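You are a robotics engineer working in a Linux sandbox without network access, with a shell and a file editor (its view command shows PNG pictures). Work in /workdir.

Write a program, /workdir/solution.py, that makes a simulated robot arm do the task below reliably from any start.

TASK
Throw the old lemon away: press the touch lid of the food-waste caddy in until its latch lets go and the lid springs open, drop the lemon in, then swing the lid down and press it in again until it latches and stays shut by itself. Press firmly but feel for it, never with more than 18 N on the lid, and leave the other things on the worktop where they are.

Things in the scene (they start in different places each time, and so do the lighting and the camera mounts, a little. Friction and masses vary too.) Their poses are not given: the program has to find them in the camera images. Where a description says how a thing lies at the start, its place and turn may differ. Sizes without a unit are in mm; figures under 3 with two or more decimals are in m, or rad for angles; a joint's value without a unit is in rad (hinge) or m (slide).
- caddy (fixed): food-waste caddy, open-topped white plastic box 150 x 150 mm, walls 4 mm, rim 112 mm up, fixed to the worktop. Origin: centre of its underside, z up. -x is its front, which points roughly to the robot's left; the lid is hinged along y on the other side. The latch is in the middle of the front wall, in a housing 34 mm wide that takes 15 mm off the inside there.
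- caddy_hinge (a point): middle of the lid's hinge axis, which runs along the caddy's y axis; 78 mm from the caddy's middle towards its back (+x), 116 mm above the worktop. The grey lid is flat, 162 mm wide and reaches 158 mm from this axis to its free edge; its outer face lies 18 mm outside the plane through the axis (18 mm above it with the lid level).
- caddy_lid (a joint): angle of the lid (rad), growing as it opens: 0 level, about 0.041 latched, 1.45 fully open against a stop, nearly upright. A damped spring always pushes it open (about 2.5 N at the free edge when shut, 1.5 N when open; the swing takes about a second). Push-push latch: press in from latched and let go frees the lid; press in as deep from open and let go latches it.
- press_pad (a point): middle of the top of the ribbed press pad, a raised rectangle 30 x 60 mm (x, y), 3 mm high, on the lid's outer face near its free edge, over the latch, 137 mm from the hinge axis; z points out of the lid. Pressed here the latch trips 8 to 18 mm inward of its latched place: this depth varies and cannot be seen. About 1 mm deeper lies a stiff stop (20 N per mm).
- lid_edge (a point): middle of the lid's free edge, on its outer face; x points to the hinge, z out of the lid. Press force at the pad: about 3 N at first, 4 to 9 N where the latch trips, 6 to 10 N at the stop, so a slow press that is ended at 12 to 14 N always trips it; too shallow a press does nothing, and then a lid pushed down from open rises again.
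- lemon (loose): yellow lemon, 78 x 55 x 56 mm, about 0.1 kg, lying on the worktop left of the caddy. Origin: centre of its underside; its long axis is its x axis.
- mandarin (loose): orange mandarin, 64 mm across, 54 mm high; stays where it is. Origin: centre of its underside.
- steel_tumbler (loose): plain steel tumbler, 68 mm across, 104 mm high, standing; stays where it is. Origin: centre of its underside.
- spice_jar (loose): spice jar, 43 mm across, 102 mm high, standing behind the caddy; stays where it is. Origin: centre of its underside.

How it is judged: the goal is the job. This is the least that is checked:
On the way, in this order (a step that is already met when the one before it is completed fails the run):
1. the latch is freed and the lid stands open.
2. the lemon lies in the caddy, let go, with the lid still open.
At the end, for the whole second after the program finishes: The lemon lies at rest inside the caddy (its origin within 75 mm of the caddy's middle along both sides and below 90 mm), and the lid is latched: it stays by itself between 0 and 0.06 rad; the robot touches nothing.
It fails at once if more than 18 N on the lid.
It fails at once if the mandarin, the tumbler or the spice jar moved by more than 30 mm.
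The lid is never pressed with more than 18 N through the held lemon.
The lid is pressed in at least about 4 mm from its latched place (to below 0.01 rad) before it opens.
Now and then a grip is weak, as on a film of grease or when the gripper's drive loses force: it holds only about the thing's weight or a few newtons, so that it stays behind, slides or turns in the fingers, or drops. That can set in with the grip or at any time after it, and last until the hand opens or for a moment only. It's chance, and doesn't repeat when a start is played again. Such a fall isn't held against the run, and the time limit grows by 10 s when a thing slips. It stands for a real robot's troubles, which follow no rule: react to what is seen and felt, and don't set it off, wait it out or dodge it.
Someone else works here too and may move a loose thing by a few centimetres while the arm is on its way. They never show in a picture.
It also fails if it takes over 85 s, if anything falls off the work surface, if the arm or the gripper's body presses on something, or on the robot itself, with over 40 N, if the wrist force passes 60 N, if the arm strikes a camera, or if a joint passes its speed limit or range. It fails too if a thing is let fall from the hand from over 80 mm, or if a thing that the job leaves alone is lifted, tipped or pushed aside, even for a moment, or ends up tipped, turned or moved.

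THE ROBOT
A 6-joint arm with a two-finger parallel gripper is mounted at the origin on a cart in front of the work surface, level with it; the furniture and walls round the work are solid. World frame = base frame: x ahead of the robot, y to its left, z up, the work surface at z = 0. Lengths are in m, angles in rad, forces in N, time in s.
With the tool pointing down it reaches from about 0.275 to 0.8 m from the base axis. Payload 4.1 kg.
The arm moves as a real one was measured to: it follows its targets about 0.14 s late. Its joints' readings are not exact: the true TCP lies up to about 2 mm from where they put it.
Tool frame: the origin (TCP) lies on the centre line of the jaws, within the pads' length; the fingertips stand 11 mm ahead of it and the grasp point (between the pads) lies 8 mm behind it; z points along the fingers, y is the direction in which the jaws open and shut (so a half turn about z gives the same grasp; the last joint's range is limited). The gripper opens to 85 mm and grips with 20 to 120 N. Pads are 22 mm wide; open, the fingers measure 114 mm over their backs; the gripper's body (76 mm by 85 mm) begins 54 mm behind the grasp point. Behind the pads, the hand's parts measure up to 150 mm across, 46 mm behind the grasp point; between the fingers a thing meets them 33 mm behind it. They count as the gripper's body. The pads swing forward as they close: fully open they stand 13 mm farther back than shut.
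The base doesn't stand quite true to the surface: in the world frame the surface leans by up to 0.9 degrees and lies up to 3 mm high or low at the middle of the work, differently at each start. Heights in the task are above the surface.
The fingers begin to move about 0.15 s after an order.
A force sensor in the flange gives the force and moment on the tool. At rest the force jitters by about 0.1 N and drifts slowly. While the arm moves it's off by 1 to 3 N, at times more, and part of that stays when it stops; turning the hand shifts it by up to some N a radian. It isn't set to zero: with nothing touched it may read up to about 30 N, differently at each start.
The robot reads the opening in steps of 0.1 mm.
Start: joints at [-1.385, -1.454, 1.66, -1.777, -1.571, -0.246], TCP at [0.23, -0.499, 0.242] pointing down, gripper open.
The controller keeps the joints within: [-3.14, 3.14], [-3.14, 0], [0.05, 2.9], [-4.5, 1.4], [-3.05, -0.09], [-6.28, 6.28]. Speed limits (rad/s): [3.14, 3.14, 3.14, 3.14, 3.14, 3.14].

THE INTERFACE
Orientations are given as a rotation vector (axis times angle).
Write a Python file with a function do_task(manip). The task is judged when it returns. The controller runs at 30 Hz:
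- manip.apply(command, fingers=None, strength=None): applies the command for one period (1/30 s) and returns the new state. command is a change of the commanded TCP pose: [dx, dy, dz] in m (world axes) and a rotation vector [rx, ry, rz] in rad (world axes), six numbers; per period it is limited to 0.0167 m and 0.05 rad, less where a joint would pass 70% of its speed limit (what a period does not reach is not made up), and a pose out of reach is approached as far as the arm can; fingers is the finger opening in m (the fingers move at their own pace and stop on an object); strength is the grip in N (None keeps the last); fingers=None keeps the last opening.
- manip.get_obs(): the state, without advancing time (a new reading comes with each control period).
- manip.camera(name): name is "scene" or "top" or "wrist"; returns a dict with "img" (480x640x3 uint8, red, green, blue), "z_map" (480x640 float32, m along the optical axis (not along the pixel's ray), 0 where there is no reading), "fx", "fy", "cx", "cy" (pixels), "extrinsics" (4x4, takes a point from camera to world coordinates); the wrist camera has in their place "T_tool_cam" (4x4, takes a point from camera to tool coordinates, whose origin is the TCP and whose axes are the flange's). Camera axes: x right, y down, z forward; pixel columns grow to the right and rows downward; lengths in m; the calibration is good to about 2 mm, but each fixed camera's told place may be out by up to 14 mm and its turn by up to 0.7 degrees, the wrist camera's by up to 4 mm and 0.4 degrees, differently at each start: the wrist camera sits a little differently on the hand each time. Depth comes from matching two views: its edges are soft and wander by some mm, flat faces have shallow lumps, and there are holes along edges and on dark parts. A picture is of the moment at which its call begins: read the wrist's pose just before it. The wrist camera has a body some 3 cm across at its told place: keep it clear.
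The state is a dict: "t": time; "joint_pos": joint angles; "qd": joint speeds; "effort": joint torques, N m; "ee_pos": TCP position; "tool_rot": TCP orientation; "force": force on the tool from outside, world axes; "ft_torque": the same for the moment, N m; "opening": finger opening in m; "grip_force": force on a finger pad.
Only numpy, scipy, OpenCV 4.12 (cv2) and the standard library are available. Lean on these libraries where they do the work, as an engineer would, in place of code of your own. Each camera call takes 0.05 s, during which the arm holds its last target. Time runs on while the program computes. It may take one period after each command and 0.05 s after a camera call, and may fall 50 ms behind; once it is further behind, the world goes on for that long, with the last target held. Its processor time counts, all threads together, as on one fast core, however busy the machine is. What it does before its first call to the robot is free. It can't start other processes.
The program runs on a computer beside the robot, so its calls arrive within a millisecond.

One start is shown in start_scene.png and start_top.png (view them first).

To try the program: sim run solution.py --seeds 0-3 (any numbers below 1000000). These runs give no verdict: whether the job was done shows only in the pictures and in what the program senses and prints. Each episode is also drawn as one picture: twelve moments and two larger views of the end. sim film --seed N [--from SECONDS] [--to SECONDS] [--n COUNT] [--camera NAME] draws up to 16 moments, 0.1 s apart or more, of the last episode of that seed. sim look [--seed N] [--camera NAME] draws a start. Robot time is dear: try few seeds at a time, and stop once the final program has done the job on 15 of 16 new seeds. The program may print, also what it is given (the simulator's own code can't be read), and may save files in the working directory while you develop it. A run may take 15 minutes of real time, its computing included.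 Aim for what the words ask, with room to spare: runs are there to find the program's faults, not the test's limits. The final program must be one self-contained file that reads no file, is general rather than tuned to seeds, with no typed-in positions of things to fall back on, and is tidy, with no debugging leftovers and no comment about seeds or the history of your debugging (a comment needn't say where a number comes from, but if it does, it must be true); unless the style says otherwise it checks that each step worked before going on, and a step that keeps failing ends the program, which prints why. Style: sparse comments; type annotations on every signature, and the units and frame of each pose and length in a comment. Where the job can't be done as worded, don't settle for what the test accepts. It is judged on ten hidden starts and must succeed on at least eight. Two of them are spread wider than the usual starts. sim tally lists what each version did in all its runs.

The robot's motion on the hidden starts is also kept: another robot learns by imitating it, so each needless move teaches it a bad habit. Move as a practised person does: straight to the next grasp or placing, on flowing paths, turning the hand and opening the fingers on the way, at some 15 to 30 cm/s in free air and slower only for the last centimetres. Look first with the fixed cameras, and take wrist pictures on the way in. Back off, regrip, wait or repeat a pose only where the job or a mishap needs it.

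View /workdir/start_scene.png

View /workdir/start_top.png

```bash
cd /workdir; ls -la; sim --help; sim run --help; sim look --help; sim film --help; nproc; python3 -c "import scipy,cv2,sys;print(scipy.__version__,sys.version)"
```

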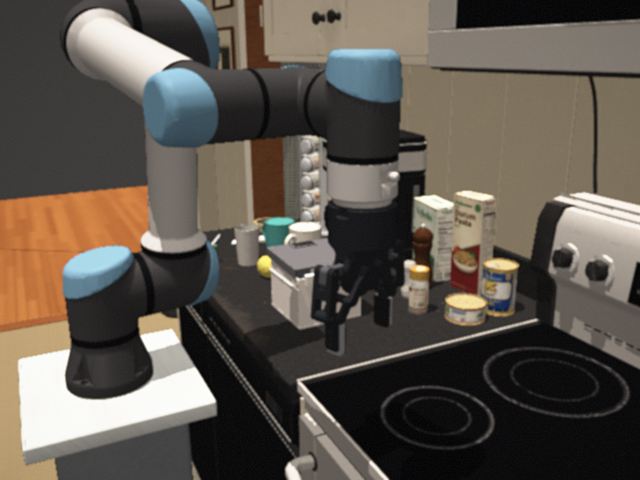

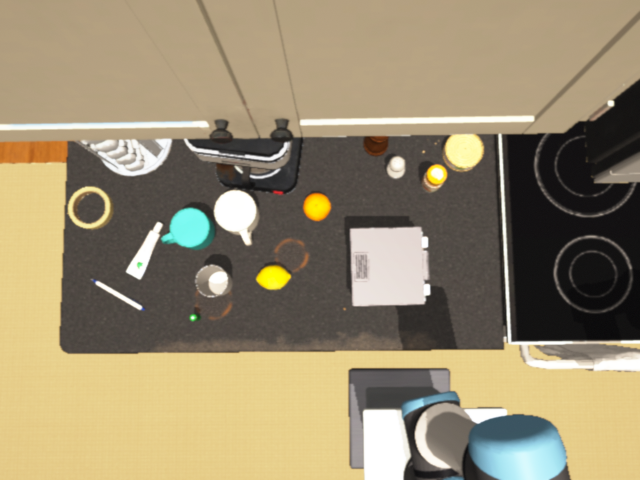

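```text
total 772
drwxr-xr-x  3 agent agent   4096 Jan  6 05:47 .
drwxr-xr-x 23 root  root    4096 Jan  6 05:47 ..
drwxr-xr-x  2 agent agent   4096 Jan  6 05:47 pics
-rw-r--r--  1 agent agent 446759 Jan  1  1970 start_scene.png
-rw-r--r--  1 agent agent 326418 Jan  1  1970 start_top.png
usage: sim [-h] {run,look,film,tally} ...

positional arguments:
  {run,look,film,tally}

options:
  -h, --help            show this help message and exit
usage: sim run [-h] [--seeds SEEDS] [--film] program

positional arguments:
  program

options:
  -h, --help     show this help message and exit
  --seeds SEEDS
  --film
usage: sim look [-h] [--seed SEED] [--camera CAMERA]

options:
  -h, --help       show this help message and exit
  --seed SEED
  --camera CAMERA
usage: sim film [-h] [--seed SEED] [--from START] [--to STOP] [--n N]
                [--camera CAMERA]

options:
  -h, --help       show this help message and exit
  --seed SEED
  --from START
  --to STOP
  --n N
  --camera CAMERA
4
1.16.1 3.13.15 (main, Aug  5 2026, 12:25:43) [GCC 15.3.0]
```

```bash
cd /workdir; mkdir -p data; cat > dump.py <<'E'
import pickle,os,numpy as np
def do_task(m):
    d={n:m.camera(n) for n in("top","scene","wrist")}
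    d['obs']=m.get_obs()
    k=str(int(abs(d['top']['extrinsics'][0,3])*1e6))
    pickle.dump(d,open(f'data/s_{k}.pkl','wb'))
    np.set_printoptions(precision=4,suppress=True)
    print(k,d['obs'])
    for n in("top","scene","wrist"):
        print(n,{a:b for a,b in d[n].items() if a not in('img','z_map')})
E
time sim run dump.py --seeds 0-1; ls data pics; sim tally
```

```text
seed 0: ran (1.45 s)
  peaks (forces smoothed over 0.04 s; joint_speed as a share of its limit): {'wrist_N': 0.02, 'joint_speed': 0.0}
  printed:
    400012 {'t': 0.15, 'joint_pos': array([-1.3851, -1.4535,  1.66  , -1.7773, -1.5708, -0.2461]), 'qd': array([-0.0005, -0.    ,  0.0003,  0.0015, -0.0016,  0.0009]), 'effort': array([ -0.1521, -27.6453, -22.7185,  -2.5233,   0.0078,  -0.0042]), 'ee_pos': array([ 0.2302, -0.4995,  0.2423]), 'tool_rot': array([ 2.6457, -1.694 ,  0.    ]), 'force': array([  7.2407,  13.5815, -22.5984]), 'ft_torque': array([ 0.4214, -0.0345,  0.1193]), 'grip_force': 0.0, 'opening': 0.08539799999999999}
    top {'fx': 622.0668220949698, 'fy': 622.0668220949698, 'cx': 326.8642275706816, 'cy': 237.43279924175172, 'extrinsics': array([[-0.003 , -0.9955,  0.0942,  0.4   ],
           [-1.    ,  0.0037,  0.0069,  0.2234],
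           [-0.0072, -0.0942, -0.9955,  1.4215],
           [ 0.    ,  0.    ,  0.    ,  1.    ]])}
    scene {'fx': 617.6148356086316, 'fy': 617.6148356086316, 'cx': 315.1808293469112, 'cy': 243.96126873948788, 'extrinsics': array([[ 0.898 , -0.1628,  0.4087, -0.1077],
           [-0.4381, -0.2469,  0.8644, -1.0837],
           [-0.0398, -0.9553, -0.293 ,  0.5553],
           [ 0.    ,  0.    ,  0.    ,  1.    ]])}
    wrist {'fx': 375.52751490194, 'fy': 375.52751490194, 'cx': 314.66163445804324, 'cy': 245.27048442235048, 'T_tool_cam': array([[-0.0006, -0.9583, -0.2857,  0.0725],
           [ 1.    , -0.0005, -0.0004,  0.0148],
           [ 0.0002, -0.2857,  0.9583, -0.131 ],
           [ 0.    ,  0.    ,  0.    ,  1.    ]])}
seed 1: ran (1.45 s)
  peaks (forces smoothed over 0.04 s; joint_speed as a share of its limit): {'wrist_N': 0.02, 'joint_speed': 0.0}
  printed:
    407016 {'t': 0.15, 'joint_pos': array([-1.3851, -1.4535,  1.66  , -1.7773, -1.5708, -0.2461]), 'qd': array([-0.0008,  0.0028, -0.0012, -0.0001, -0.0012, -0.0024]), 'effort': array([  0.3288, -27.9133, -22.6761,  -2.5223,   0.0302,  -0.0001]), 'ee_pos': array([ 0.2302, -0.4995,  0.2423]), 'tool_rot': array([-2.6458,  1.694 ,  0.    ]), 'force': array([  1.9827, -13.2211,  -5.8002]), 'ft_torque': array([0.0313, 0.0038, 0.0029]), 'grip_force': 0.0, 'opening': 0.08539799999999999}
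    top {'fx': 622.0668220949698, 'fy': 622.0668220949698, 'cx': 326.8642275706816, 'cy': 237.43279924175172, 'extrinsics': array([[-0.019 , -0.9981,  0.0583,  0.407 ],
           [-0.9998,  0.0189, -0.0021,  0.2287],
           [ 0.001 , -0.0583, -0.9983,  1.4091],
           [ 0.    ,  0.    ,  0.    ,  1.    ]])}
    scene {'fx': 617.6148356086316, 'fy': 617.6148356086316, 'cx': 315.1808293469112, 'cy': 243.96126873948788, 'extrinsics': array([[ 0.9001, -0.1463,  0.4103, -0.0812],
           [-0.4354, -0.2723,  0.8581, -1.0578],
           [-0.0138, -0.951 , -0.3088,  0.5666],
           [ 0.    ,  0.    ,  0.    ,  1.    ]])}
    wrist {'fx': 375.52751490194, 'fy': 375.52751490194, 'cx': 314.66163445804324, 'cy': 245.27048442235048, 'T_tool_cam': array([[-0.0006, -0.9583, -0.2857,  0.0725],
           [ 1.    , -0.0005, -0.0004,  0.0148],
           [ 0.0002, -0.2857,  0.9583, -0.131 ],
           [ 0.    ,  0.    ,  0.    ,  1.    ]])}
2 run
data:
s_400012.pkl
s_407016.pkl

pics:
version 1, dump.py: 2 runs, on seeds 0-1; peak wrist force 0 N, highest fall 0 mm, largest shift of a thing to be left alone 0 mm
The program as it stands hasn't run.

real	0m8.118s
user	0m0.017s
sys	0m0.013s
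```

```bash
cd /workdir; sim run dump.py --seeds 2-11 | grep -E "^seed|'t'" | cut -c1-30; for s in 2 3; do sim look --seed $s; done; ls pics
cat > v.py <<'E'
import pickle,glob,os,numpy as np,cv2
fs=sorted(glob.glob('data/s_*.pkl'),key=os.path.getmtime)
print(fs)
D=[pickle.load(open(f,'rb')) for f in fs]
ims=[d['top']['img'][90:400,40:560] for d in D]
cv2.imwrite('a.png',np.vstack([np.hstack(ims[i:i+3]) for i in range(0,12,3)])[...,::-1])
E
python3 v.py
```

View /workdir/a.png

```text
seed 2: ran (1.45 s)
    378996 {'t': 0.15, 'joint_
seed 3: ran (1.45 s)
    375735 {'t': 0.15, 'joint_
seed 4: ran (1.45 s)
    405710 {'t': 0.15, 'joint_
seed 5: ran (1.45 s)
    370687 {'t': 0.15, 'joint_
seed 6: ran (1.45 s)
    389946 {'t': 0.15, 'joint_
seed 7: ran (1.45 s)
    378943 {'t': 0.15, 'joint_
seed 8: ran (1.45 s)
    376465 {'t': 0.15, 'joint_
seed 9: ran (1.45 s)
    387434 {'t': 0.15, 'joint_
seed 10: ran (1.45 s)
    398202 {'t': 0.15, 'joint_
seed 11: ran (1.45 s)
    358629 {'t': 0.15, 'joint_
picture: /workdir/pics/look_1.png
picture: /workdir/pics/look_2.png
look_1.png
look_2.png
['data/s_407016.pkl', 'data/s_400012.pkl', 'data/s_378996.pkl', 'data/s_375735.pkl', 'data/s_370687.pkl', 'data/s_405710.pkl', 'data/s_389946.pkl', 'data/s_378943.pkl', 'data/s_376465.pkl', 'data/s_387434.pkl', 'data/s_358629.pkl', 'data/s_398202.pkl']
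```

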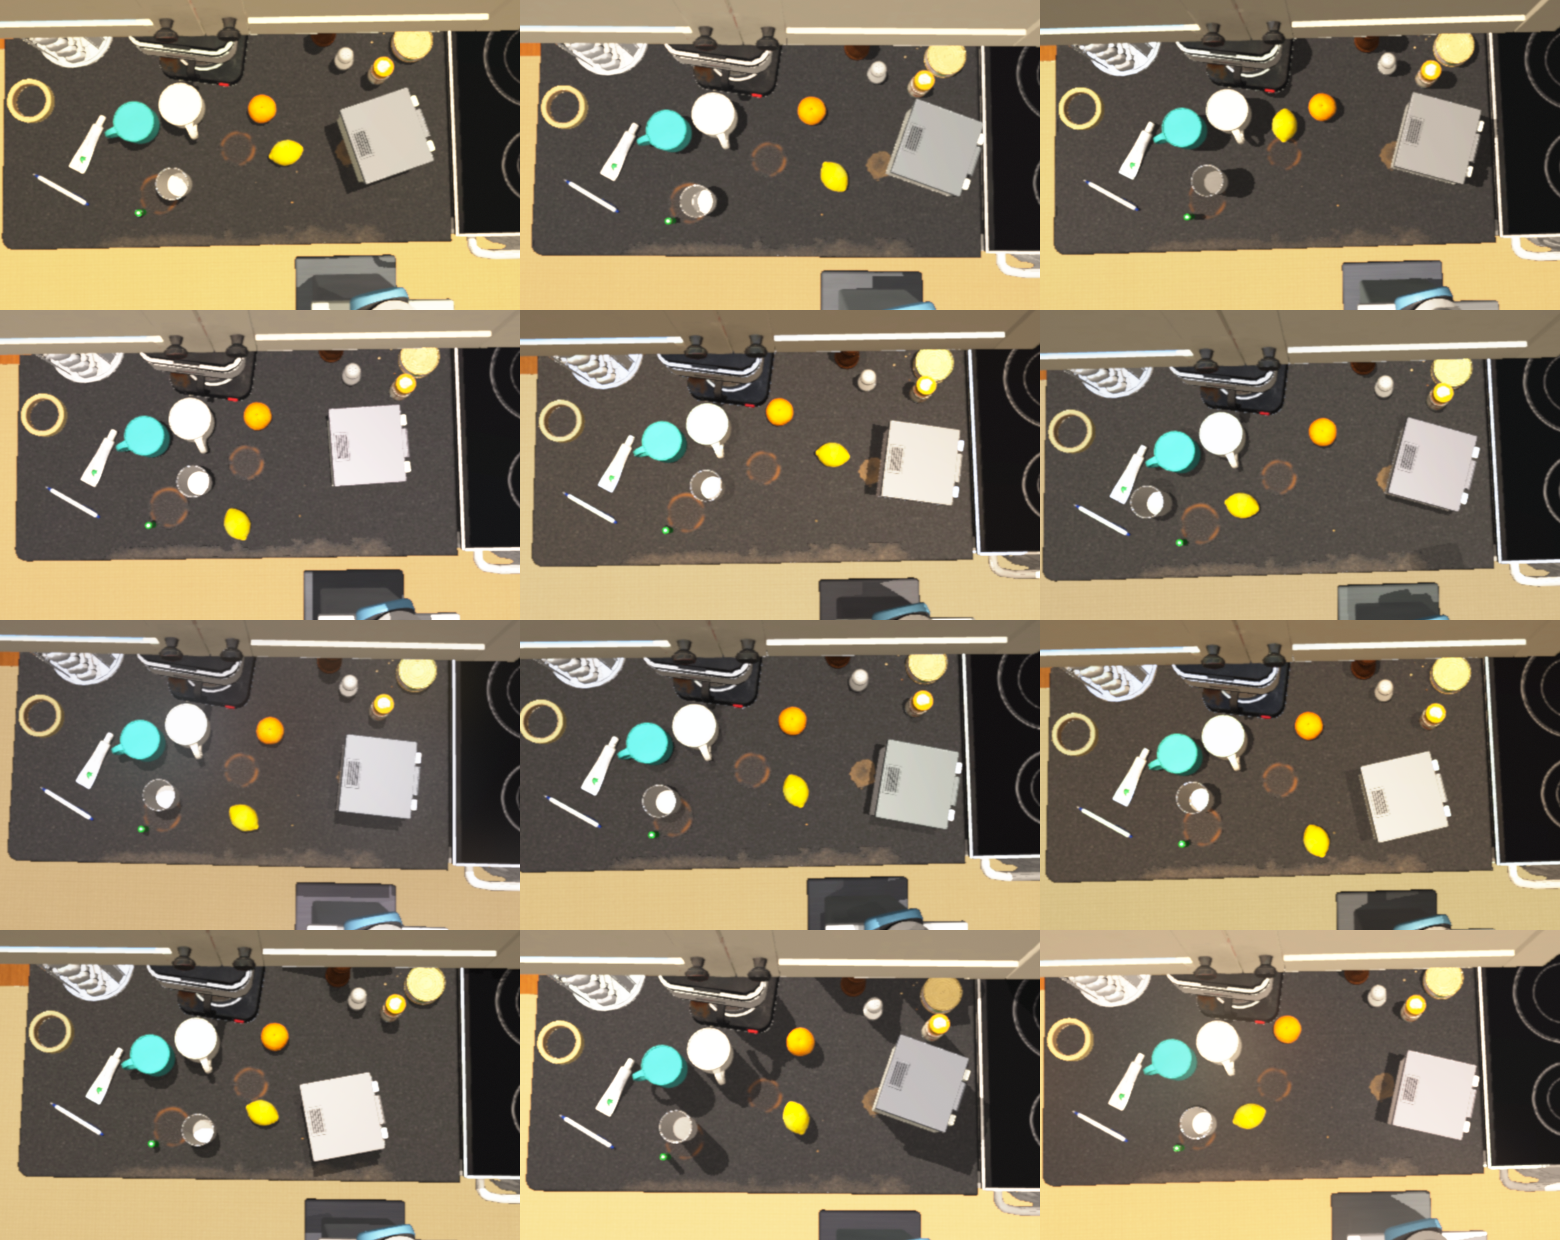

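```bash
cd /workdir; cat > v2.py <<'E'
import pickle,glob,os,numpy as np,cv2
def cloud(c):
    z=c['z_map'];v,u=np.mgrid[:480,:640]
    P=np.stack([(u-c['cx'])/c['fx']*z,(v-c['cy'])/c['fy']*z,z],-1)
    T=c['extrinsics'];return P@T[:3,:3].T+T[:3,3],z>0
d=pickle.load(open('data/s_378996.pkl','rb'))
P,ok=cloud(d['top'])
h=cv2.applyColorMap(np.clip((P[...,2]+.02)/.2*255,0,255).astype('u1'),cv2.COLORMAP_TURBO);h[~ok]=0
a=cv2.resize(h[90:400,40:560],None,fx=2.5,fy=2.5,interpolation=0)
S,ok2=cloud(d['scene'])
im=np.full((700,1300,3),255,'u1')
for Q,o,c in((P,ok,d['top']['img']),(S,ok2,d['scene']['img'])):
    q=Q[o];cc=c[o][:,::-1]//2
    m=(q[:,0]>-.2)&(q[:,0]<1.1)&(q[:,2]>-.1)&(q[:,2]<1.29)&(abs(q[:,1])<.64)
    q=q[m];cc=cc[m]
    im[(650-q[:,2]*500).astype(int).clip(0,699),((q[:,0]+.2)*500).astype(int)]=cc
    im[(650-q[:,2]*500).astype(int).clip(0,699),(975-q[:,1]*500).astype(int)]=cc
cv2.imwrite('a.png',np.vstack([a,im]))
for Q,o in((P,ok),(S,ok2)):
  q=Q[o]
  for y0 in np.arange(-.6,.6,.1):
    m=(q[:,0]>.4)&(q[:,0]<.85)&(q[:,2]>.42)&(q[:,1]>y0)&(q[:,1]<y0+.1)
    if m.any():print(round(y0,1),np.percentile(q[m,0],[.2,5,50]).round(3),np.percentile(q[m,2],.5).round(3))
E
python3 v2.py
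```

View /workdir/a.png

View /workdir/pics/look_1.png

```text
-0.3 [0.551 0.552 0.553] 0.425
-0.2 [0.552 0.554 0.614] 0.514
-0.1 [0.622 0.624 0.633] 0.561
-0.0 [0.624 0.628 0.635] 0.555
0.1 [0.623 0.63  0.635] 0.563
0.2 [0.604 0.624 0.632] 0.568
0.3 [0.601 0.624 0.627] 0.571
0.4 [0.626 0.63  0.636] 0.556
0.5 [0.628 0.63  0.637] 0.547
-0.6 [0.533 0.536 0.54 ] 0.52
-0.5 [0.534 0.536 0.54 ] 0.518
-0.4 [0.535 0.537 0.54 ] 0.519
-0.3 [0.446 0.535 0.539] 0.518
-0.2 [0.534 0.537 0.541] 0.51
-0.1 [0.562 0.601 0.611] 0.511
-0.0 [0.592 0.606 0.613] 0.537
0.1 [0.593 0.608 0.614] 0.582
0.2 [0.58  0.589 0.609] 0.588
0.3 [0.582 0.588 0.608] 0.554
0.4 [0.541 0.605 0.612] 0.547
0.5 [0.586 0.609 0.618] 0.546
```

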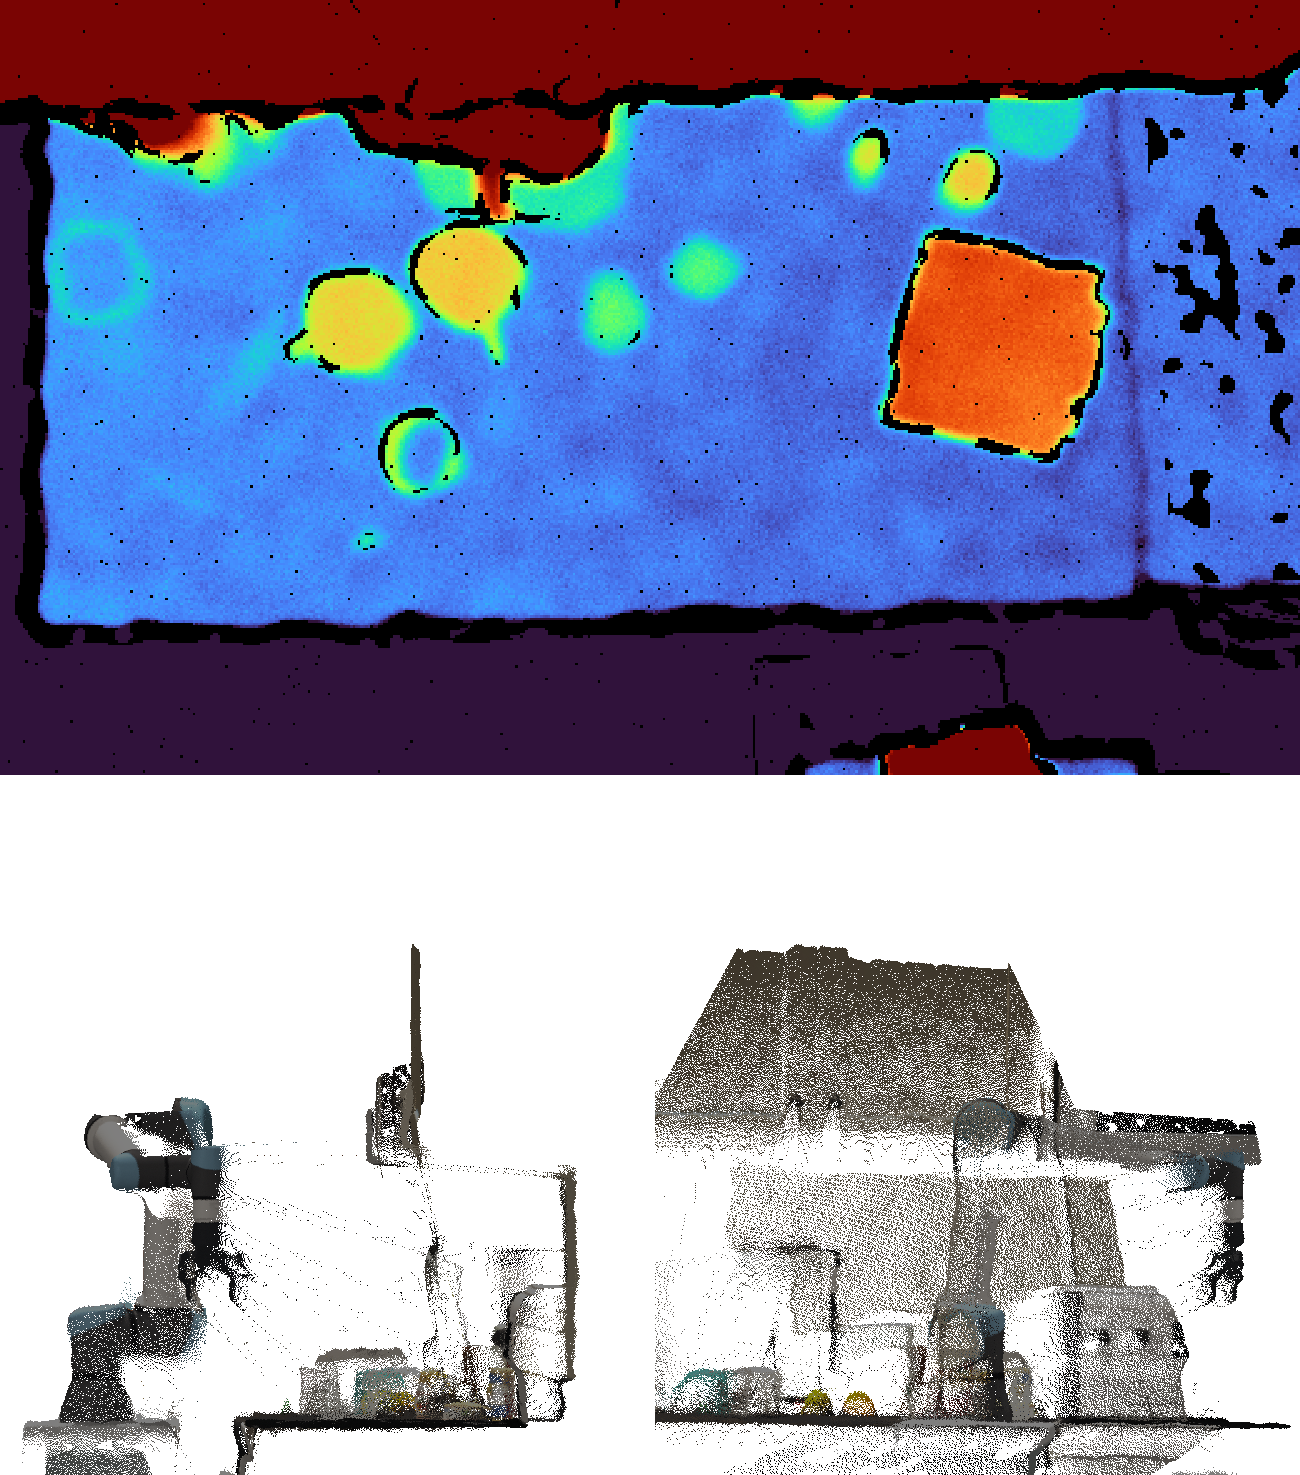

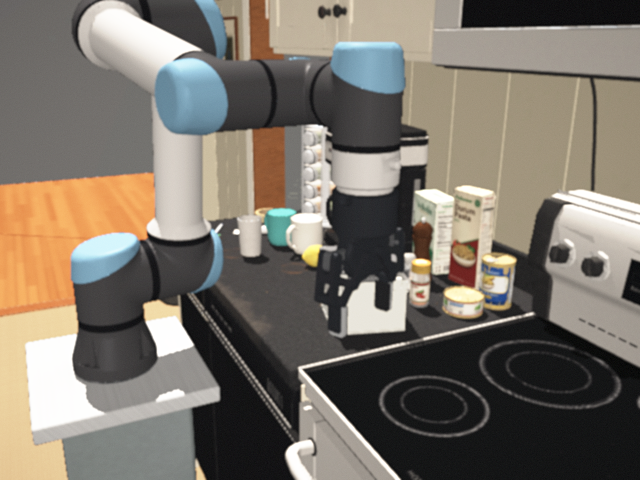

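```bash
cd /workdir; cat > exp.py <<'E'
import pickle,numpy as np,cv2
from collections import deque
from scipy.spatial.transform import Rotation as Rot
def cloud(c,T):
    z=c['z_map'];v,u=np.mgrid[:480,:640]
    P=np.stack([(u-c['cx'])/c['fx']*z,(v-c['cy'])/c['fy']*z,z],-1)
    return P@T[:3,:3].T+T[:3,3],z>0
def find(c):
    P,ok=cloud(c,c['extrinsics'])
    q=P[::4,::4][ok[::4,::4]];q=q[(abs(q[:,2])<.04)&(q[:,0]>.25)]
    A=np.c_[q[:,:2],np.ones(len(q))];k=np.ones(len(q),bool)
    for t in(.012,.006,.004,.004):
        w=np.linalg.lstsq(A[k],q[k,2],rcond=None)[0];k=abs(A@w-q[:,2])<t
    h=P[...,2]-P[...,:2]@w[:2]-w[2]
    m=(ok&(abs(h-.138)<.016)&(P[...,0]>.2)).astype('u1')
    n,l,s,_=cv2.connectedComponentsWithStats(m)
    i=1+s[1:,4].argmax()
    (x,y),sz,a=cv2.minAreaRect(P[l==i][:,:2].astype('f4'))
    a=(a+45)%90-45-90
    return np.array([x,y]),np.radians(a),sz,w,np.median(h[l==i]),P,ok
def R(p): return Rot.from_rotvec([p[4],p[5],0])*Rot.from_euler('xz',[np.pi,p[3]])
class Arm:
    def __init__(s,m):
        s.m=m;s.o=m.get_obs();x=Rot.from_rotvec(s.o['tool_rot']).as_matrix()[:,0]
        s.cmd=np.r_[s.o['ee_pos'],np.arctan2(x[1],x[0]),0,0];s.halt();s.f=None;s.log=[];s.pics=[]
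    def halt(s):
        s.c=s.cmd.copy();s.h=deque([s.c]*13,13)
    def send(s,p):
        s.o=s.m.apply(np.r_[p[:3]-s.cmd[:3],(R(p)*R(s.cmd).inv()).as_rotvec()],s.f,30);s.cmd=p.copy();s.log.append((s.cmd,s.o))
    def tick(s):
        s.h.append(s.c);w=np.hanning(15)[1:-1];s.send(w@np.array(s.h)/w.sum())
    def move(s,g,v):
        a=s.c;n=int(np.ceil(30*max(np.linalg.norm((g-a)[:3])/v,np.linalg.norm((g-a)[3:])/1.3)))
        for i in range(n): s.c=a+(g-a)*(i+1)/n;s.tick()
    def settle(s,n=13):
        for i in range(n):s.tick()
    def pic(s,n='wrist'):
        o=s.m.get_obs();s.pics.append((o,s.m.camera(n)))
def do_task(m):
    a=Arm(m);a.pic('top');c,yaw,*_=find(a.pics[0][1]);print(c,yaw)
    def W(x,y,z): return np.r_[c+x*np.array([np.cos(yaw),np.sin(yaw)])+y*np.array([-np.sin(yaw),np.cos(yaw)]),z,yaw+np.pi,0,0]
    a.f=0
    g=W(.0,0,.235);g[3]-=.2
    a.move(g,.28);a.pic()
    a.move(W(-.058,0,.19),.2);a.pic()
    a.move(W(-.058,0,.166),.1);a.pic();a.settle(20)
    f0=a.o['force'][2]
    for i in range(1500):
        f=a.o['force'][2]-f0
        if f>12:break
        a.send(a.cmd-[0,0,.002/30,0,0,0])
    for i in range(10):a.send(a.cmd+[0,0,.004/30,0,0,0])
    a.halt()
    a.move(W(-.065,0,.165),.1);a.move(W(-.13,0,.2),.2)
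    for i in range(4): a.settle(10);a.pic()
    a.pic('top');a.pic('scene')
    pickle.dump((a.log,a.pics),open('data/exp.pkl','wb'))
if __name__=='__main__':
    import glob
    np.set_printoptions(precision=3,suppress=True)
    for f in glob.glob('data/s_*'):
        d=pickle.load(open(f,'rb'));r=find(d['top']);P,ok=r[5:];q=P[ok];q=q[(q[:,2]>.45)&(q[:,0]>.4)&(q[:,0]<.58)&(q[:,1]<0)]
        print(r[0],round(np.degrees(r[1])),np.array(r[2]),r[3],round(r[4],4),len(q),len(q) and (np.percentile(q[:,0],2).round(3),np.percentile(q[:,1],99).round(3)))
E
python3 exp.py; sim run exp.py --seeds 3
```

```text
[ 0.456 -0.026] -103 [0.16  0.163] [-0.009  0.012 -0.   ] 0.1344 2010 (np.float64(0.553), np.float64(-0.16))
[0.438 0.121] -80 [0.157 0.159] [-0.008 -0.011  0.006] 0.1344 826 (np.float64(0.566), np.float64(-0.15))
[0.449 0.044] -77 [0.156 0.16 ] [-0.007 -0.006  0.011] 0.1345 1607 (np.float64(0.55), np.float64(-0.164))
[0.485 0.01 ] -99 [0.158 0.158] [-0.006 -0.007  0.005] 0.1346 1566 (np.float64(0.554), np.float64(-0.162))
[ 0.52  -0.041] -109 [0.16  0.158] [-0.003  0.005  0.006] 0.1342 807 (np.float64(0.554), np.float64(-0.164))
[0.504 0.015] -73 [0.155 0.159] [-0.01   0.004 -0.004] 0.1345 1532 (np.float64(0.547), np.float64(-0.144))
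[ 0.5  -0.02] -109 [0.155 0.165] [ 0.002 -0.01  -0.004] 0.1336 1996 (np.float64(0.532), np.float64(-0.151))
[ 0.49  -0.024] -98 [0.16  0.158] [-0.     0.009 -0.008] 0.1345 1756 (np.float64(0.542), np.float64(-0.163))
[0.522 0.042] -87 [0.156 0.158] [ 0.014 -0.008 -0.003] 0.1345 1737 (np.float64(0.543), np.float64(-0.164))
[ 0.522 -0.016] -105 [0.163 0.159] [0.008 0.01  0.004] 0.134 1670 (np.float64(0.552), np.float64(-0.162))
[ 0.461 -0.033] -101 [0.156 0.156] [ 0.019  0.009 -0.005] 0.1341 1895 (np.float64(0.543), np.float64(-0.161))
[ 0.497 -0.005] -105 [0.157 0.16 ] [-0.011 -0.005  0.   ] 0.1346 1808 (np.float64(0.541), np.float64(-0.15))
seed 3: ran (23.27 s)
  peaks (forces smoothed over 0.04 s; joint_speed as a share of its limit): {'wrist_N': 14.9, 'joint_speed': 0.23}; upsets: ['lemon was moved 25 mm at 20.7 s']
  printed:
    [0.52152395 0.04119204] -1.5341452838560348
seed 3 drawn, picture: /workdir/pics/film_13_3.png
1 run
```

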